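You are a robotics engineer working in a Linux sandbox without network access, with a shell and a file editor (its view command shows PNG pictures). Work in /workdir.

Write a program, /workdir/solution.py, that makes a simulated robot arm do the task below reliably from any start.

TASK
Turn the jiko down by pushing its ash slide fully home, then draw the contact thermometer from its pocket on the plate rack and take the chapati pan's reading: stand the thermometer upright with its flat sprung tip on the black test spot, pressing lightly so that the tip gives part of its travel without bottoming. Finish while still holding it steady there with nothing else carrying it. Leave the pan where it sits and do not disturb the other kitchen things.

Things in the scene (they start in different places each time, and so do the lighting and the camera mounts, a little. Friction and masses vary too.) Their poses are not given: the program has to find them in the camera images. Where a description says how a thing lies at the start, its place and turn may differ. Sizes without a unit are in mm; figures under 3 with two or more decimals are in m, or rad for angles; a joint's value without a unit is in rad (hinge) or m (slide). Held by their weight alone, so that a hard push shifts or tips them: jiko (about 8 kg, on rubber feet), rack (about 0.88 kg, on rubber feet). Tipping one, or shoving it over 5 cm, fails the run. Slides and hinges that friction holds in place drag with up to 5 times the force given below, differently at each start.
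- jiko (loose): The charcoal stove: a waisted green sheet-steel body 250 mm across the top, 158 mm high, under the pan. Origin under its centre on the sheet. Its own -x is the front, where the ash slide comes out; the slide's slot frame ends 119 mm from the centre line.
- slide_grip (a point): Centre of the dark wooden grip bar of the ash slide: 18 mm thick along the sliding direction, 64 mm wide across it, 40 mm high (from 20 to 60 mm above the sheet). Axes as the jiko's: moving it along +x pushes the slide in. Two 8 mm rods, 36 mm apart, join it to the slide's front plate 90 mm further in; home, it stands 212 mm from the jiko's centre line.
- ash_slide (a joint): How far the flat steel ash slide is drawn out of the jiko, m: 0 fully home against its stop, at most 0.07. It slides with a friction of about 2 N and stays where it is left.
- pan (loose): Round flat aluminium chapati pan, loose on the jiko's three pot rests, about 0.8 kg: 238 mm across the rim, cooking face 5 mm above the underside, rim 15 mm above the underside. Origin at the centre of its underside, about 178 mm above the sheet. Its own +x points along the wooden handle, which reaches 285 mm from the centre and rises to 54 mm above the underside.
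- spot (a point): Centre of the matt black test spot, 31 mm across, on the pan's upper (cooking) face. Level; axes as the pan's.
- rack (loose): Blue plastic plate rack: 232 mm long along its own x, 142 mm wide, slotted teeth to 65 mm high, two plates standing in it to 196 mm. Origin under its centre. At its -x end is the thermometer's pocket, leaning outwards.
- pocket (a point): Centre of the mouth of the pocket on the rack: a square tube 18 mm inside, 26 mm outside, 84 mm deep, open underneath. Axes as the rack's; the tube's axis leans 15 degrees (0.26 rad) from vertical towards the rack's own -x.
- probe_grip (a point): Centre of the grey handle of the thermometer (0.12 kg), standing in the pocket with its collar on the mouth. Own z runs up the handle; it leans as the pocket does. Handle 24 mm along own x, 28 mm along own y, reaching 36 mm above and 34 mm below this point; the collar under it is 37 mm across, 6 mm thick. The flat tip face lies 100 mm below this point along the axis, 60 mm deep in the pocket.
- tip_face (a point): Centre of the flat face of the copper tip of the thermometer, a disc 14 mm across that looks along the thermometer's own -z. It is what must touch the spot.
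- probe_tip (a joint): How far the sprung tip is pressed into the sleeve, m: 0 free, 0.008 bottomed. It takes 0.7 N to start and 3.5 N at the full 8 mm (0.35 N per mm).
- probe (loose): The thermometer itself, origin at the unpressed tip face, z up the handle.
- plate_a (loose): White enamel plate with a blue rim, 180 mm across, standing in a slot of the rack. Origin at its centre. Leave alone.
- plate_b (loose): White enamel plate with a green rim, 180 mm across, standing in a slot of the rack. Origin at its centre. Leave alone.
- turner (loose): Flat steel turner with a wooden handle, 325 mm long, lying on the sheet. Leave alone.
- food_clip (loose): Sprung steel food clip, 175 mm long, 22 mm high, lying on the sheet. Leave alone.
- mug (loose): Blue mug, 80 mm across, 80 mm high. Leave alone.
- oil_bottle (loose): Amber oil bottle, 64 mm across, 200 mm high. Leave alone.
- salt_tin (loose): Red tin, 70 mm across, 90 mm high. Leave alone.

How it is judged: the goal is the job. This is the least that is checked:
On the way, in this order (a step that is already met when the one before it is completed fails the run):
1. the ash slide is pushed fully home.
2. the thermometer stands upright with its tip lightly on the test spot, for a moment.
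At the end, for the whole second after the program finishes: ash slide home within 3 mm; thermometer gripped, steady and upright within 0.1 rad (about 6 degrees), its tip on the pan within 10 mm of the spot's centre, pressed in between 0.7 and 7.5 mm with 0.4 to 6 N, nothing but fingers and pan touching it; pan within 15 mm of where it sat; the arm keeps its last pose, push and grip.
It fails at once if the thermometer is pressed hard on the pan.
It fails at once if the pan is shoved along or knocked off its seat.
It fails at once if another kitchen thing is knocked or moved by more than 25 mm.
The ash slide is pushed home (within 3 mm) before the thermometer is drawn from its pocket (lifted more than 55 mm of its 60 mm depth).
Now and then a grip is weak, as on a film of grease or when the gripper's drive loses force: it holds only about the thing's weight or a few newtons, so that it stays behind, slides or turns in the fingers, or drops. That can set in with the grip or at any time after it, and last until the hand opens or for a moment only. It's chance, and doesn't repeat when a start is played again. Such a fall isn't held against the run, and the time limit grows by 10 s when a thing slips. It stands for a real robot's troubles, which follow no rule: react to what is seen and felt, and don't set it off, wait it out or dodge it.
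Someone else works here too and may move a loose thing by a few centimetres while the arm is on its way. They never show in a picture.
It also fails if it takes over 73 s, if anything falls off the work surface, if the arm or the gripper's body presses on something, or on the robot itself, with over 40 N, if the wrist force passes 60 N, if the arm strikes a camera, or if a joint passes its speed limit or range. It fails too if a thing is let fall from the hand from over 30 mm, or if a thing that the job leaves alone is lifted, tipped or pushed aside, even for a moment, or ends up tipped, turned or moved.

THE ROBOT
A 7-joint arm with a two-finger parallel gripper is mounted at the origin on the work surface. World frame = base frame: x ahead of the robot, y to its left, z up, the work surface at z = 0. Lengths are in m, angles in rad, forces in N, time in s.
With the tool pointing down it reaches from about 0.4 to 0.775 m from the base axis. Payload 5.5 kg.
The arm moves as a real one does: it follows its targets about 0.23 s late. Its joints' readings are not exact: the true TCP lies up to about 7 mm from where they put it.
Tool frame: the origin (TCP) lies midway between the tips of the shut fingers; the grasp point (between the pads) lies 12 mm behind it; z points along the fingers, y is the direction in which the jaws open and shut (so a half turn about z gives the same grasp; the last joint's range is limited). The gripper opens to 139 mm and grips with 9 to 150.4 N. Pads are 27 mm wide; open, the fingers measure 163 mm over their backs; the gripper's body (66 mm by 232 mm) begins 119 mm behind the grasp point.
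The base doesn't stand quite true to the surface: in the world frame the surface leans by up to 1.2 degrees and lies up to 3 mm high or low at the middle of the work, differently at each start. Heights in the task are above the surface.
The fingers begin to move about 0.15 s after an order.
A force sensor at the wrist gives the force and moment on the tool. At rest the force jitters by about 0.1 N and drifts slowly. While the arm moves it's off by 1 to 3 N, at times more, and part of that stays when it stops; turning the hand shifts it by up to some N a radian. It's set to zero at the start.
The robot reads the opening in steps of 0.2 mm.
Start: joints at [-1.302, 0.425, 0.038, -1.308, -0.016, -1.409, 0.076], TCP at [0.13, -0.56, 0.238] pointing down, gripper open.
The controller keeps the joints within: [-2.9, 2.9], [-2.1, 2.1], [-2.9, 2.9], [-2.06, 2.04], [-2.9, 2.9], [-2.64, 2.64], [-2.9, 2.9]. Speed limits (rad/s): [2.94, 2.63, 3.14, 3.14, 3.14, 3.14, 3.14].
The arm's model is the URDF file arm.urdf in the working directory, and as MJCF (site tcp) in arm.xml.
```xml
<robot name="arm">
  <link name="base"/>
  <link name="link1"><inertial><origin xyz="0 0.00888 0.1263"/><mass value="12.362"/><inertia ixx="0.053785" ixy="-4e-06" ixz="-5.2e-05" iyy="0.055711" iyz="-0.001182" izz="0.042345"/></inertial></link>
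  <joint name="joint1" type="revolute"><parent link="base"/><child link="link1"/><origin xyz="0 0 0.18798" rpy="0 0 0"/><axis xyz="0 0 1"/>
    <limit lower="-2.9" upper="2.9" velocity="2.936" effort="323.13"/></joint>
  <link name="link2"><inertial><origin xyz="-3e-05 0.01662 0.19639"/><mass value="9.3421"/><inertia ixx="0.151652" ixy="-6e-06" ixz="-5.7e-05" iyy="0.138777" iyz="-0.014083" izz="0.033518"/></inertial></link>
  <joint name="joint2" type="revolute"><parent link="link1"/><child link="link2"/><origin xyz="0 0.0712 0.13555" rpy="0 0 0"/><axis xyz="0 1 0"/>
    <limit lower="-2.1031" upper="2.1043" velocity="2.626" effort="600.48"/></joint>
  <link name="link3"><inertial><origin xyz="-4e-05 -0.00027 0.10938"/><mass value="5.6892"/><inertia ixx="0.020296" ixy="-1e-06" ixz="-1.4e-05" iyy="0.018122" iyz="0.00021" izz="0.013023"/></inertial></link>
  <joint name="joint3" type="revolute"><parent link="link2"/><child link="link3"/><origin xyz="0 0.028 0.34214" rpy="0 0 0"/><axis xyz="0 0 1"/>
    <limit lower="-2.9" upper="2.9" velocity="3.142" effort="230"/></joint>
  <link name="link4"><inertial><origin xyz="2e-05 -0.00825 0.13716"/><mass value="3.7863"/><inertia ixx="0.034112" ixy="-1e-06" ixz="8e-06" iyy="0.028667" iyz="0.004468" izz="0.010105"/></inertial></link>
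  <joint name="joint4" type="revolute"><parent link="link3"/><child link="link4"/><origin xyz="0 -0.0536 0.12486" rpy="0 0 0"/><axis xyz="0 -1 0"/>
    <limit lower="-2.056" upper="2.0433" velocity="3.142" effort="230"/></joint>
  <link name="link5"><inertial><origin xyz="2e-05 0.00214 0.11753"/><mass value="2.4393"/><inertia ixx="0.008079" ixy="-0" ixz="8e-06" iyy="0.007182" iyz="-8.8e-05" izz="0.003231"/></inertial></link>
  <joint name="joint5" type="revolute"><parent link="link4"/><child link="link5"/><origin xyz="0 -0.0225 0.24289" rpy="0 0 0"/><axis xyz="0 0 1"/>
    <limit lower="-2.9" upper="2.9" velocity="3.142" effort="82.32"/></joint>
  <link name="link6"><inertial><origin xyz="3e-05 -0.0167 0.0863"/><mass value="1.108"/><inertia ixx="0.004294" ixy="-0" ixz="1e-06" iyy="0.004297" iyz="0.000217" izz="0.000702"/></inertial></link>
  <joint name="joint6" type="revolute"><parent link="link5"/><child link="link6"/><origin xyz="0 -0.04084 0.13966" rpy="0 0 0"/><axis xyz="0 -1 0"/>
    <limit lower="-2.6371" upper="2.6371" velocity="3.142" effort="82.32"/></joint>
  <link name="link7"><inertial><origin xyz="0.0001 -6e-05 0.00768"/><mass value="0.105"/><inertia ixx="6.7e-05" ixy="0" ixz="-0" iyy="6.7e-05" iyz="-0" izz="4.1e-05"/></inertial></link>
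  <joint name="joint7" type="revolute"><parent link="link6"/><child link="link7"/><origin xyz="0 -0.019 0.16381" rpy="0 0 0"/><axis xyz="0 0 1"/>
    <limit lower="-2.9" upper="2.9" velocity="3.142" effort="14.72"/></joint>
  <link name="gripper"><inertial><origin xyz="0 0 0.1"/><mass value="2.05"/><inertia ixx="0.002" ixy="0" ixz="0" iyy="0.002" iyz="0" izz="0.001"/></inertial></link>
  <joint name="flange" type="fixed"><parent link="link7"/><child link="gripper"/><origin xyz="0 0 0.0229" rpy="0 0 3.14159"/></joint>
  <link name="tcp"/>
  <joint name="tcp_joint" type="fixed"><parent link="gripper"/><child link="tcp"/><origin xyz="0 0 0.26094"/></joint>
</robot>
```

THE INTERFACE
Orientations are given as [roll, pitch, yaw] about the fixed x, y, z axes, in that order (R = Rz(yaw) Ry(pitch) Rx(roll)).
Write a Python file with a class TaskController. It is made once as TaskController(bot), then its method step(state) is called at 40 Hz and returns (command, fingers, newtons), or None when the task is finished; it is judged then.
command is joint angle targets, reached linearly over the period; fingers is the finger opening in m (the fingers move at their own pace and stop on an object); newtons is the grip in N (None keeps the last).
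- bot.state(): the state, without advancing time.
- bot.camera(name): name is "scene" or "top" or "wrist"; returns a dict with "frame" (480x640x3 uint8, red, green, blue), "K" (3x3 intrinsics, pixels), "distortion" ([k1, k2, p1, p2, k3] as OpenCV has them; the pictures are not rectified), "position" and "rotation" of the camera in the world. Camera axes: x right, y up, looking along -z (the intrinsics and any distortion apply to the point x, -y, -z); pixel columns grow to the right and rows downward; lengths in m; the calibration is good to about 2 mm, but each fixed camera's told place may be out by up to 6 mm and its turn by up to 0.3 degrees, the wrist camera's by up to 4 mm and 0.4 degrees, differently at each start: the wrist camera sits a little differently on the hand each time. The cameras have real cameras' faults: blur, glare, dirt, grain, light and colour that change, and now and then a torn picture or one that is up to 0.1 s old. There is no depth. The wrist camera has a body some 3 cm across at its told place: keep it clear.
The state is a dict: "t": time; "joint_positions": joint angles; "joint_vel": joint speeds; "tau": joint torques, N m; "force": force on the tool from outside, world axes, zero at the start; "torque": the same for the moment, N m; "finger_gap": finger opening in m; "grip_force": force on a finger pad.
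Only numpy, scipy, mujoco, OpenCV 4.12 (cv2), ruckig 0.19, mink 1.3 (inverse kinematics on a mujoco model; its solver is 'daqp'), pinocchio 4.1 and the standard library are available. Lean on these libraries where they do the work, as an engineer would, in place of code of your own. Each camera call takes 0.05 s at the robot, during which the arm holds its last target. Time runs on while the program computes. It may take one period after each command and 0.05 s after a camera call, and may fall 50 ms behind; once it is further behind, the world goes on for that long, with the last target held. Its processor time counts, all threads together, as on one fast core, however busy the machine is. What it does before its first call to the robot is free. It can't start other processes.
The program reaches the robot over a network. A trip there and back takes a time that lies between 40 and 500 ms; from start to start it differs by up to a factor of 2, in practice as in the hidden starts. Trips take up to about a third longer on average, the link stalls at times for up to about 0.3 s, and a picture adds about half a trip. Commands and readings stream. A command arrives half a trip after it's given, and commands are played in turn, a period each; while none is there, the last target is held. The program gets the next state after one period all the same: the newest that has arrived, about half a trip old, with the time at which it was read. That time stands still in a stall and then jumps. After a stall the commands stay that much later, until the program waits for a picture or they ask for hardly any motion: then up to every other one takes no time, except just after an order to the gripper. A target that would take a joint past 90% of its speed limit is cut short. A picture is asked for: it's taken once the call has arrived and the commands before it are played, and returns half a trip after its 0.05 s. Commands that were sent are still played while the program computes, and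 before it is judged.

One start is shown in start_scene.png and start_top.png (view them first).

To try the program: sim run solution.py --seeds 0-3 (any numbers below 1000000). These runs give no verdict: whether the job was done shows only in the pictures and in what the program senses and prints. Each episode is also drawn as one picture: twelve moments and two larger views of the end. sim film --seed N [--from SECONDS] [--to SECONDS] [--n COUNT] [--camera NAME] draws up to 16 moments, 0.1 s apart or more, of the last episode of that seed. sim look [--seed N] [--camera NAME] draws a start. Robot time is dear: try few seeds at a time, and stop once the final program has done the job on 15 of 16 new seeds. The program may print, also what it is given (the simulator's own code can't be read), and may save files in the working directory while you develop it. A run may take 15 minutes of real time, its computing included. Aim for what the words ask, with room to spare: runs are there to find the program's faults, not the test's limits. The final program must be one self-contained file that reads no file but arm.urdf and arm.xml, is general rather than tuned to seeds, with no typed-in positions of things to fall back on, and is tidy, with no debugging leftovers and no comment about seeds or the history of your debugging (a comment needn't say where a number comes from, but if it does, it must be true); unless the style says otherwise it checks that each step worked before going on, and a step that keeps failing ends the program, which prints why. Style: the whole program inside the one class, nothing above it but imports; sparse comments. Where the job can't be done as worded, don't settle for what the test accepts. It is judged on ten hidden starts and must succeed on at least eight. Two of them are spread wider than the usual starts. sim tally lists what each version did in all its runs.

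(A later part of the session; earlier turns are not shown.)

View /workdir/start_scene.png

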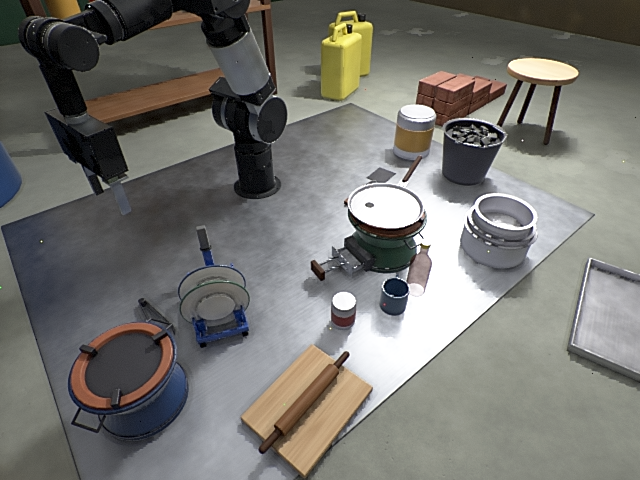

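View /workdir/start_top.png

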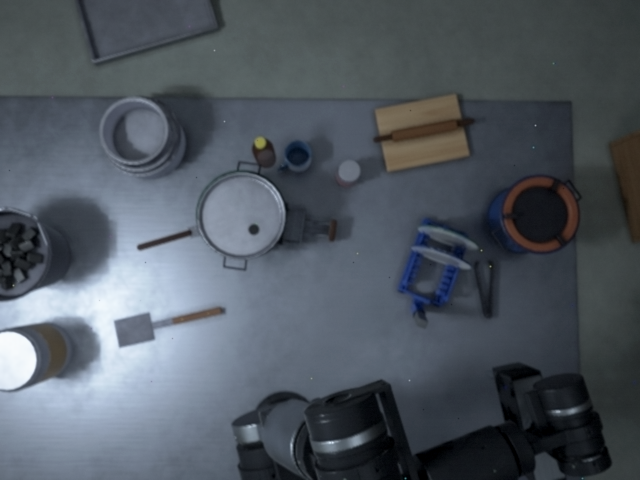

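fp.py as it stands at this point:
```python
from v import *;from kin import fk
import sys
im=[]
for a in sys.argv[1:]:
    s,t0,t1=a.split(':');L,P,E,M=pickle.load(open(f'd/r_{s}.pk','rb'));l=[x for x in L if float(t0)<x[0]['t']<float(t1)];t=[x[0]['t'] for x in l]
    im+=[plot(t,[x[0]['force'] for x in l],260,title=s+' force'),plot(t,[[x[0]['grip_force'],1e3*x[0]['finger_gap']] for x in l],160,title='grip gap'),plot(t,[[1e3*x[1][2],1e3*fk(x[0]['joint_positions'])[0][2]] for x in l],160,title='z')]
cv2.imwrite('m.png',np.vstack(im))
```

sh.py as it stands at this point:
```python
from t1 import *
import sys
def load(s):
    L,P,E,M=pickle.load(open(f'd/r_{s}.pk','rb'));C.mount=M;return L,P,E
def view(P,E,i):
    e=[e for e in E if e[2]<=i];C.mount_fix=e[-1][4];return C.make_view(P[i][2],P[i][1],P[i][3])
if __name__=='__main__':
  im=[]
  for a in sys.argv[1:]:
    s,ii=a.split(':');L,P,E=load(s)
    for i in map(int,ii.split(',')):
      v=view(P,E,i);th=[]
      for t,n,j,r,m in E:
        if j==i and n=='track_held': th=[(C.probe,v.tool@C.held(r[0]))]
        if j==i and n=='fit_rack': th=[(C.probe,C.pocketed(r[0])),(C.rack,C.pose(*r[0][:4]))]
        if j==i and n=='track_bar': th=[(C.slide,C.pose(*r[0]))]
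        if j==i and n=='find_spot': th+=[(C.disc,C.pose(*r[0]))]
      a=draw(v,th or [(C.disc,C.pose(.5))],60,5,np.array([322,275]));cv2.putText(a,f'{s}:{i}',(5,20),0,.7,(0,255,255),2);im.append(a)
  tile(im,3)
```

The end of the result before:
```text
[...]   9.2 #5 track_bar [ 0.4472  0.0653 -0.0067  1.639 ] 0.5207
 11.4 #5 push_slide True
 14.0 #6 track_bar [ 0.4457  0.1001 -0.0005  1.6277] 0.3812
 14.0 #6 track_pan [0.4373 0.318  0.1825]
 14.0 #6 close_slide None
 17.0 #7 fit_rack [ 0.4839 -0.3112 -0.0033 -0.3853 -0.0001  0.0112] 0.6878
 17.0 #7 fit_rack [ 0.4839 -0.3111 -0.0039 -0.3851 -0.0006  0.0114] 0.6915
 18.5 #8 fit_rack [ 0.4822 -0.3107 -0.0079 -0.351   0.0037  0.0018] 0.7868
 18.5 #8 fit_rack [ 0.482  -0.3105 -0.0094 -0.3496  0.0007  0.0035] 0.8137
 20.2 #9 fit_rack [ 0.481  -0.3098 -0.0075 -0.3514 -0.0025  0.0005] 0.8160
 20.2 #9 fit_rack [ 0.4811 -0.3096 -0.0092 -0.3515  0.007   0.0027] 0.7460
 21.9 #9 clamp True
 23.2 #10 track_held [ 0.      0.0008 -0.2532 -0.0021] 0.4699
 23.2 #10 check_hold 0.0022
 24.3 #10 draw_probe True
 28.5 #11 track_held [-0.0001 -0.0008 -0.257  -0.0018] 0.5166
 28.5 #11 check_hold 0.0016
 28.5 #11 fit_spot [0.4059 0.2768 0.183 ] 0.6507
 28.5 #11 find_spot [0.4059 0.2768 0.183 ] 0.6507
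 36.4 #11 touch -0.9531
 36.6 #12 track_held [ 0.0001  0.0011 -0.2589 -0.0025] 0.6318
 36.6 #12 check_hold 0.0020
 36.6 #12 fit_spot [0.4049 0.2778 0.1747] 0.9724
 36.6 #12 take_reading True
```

```bash
cd /workdir; python3 fp.py 0:9:15 11:9:13 11:28:38; cp m.png f.png; python3 sh.py 0:9,11,12 8:12 11:11,12;  cp m.png z.png; python3 -c "
from sh import *
im=[]
for s in [0,11]:
  L,P,E=load(s)
  for i in [3,6]:
    v=view(P,E,i);r={e[1]:e[3] for e in E if e[2]==i}
    im.append(draw(v,[(C.slide,C.pose(*r['track_bar'][0])),(C.rim,C.pose(*r['track_pan']))],160,3,np.array([320,160])))
tile(im,2)"
```

View /workdir/f.png

View /workdir/z.png

View /workdir/m.png

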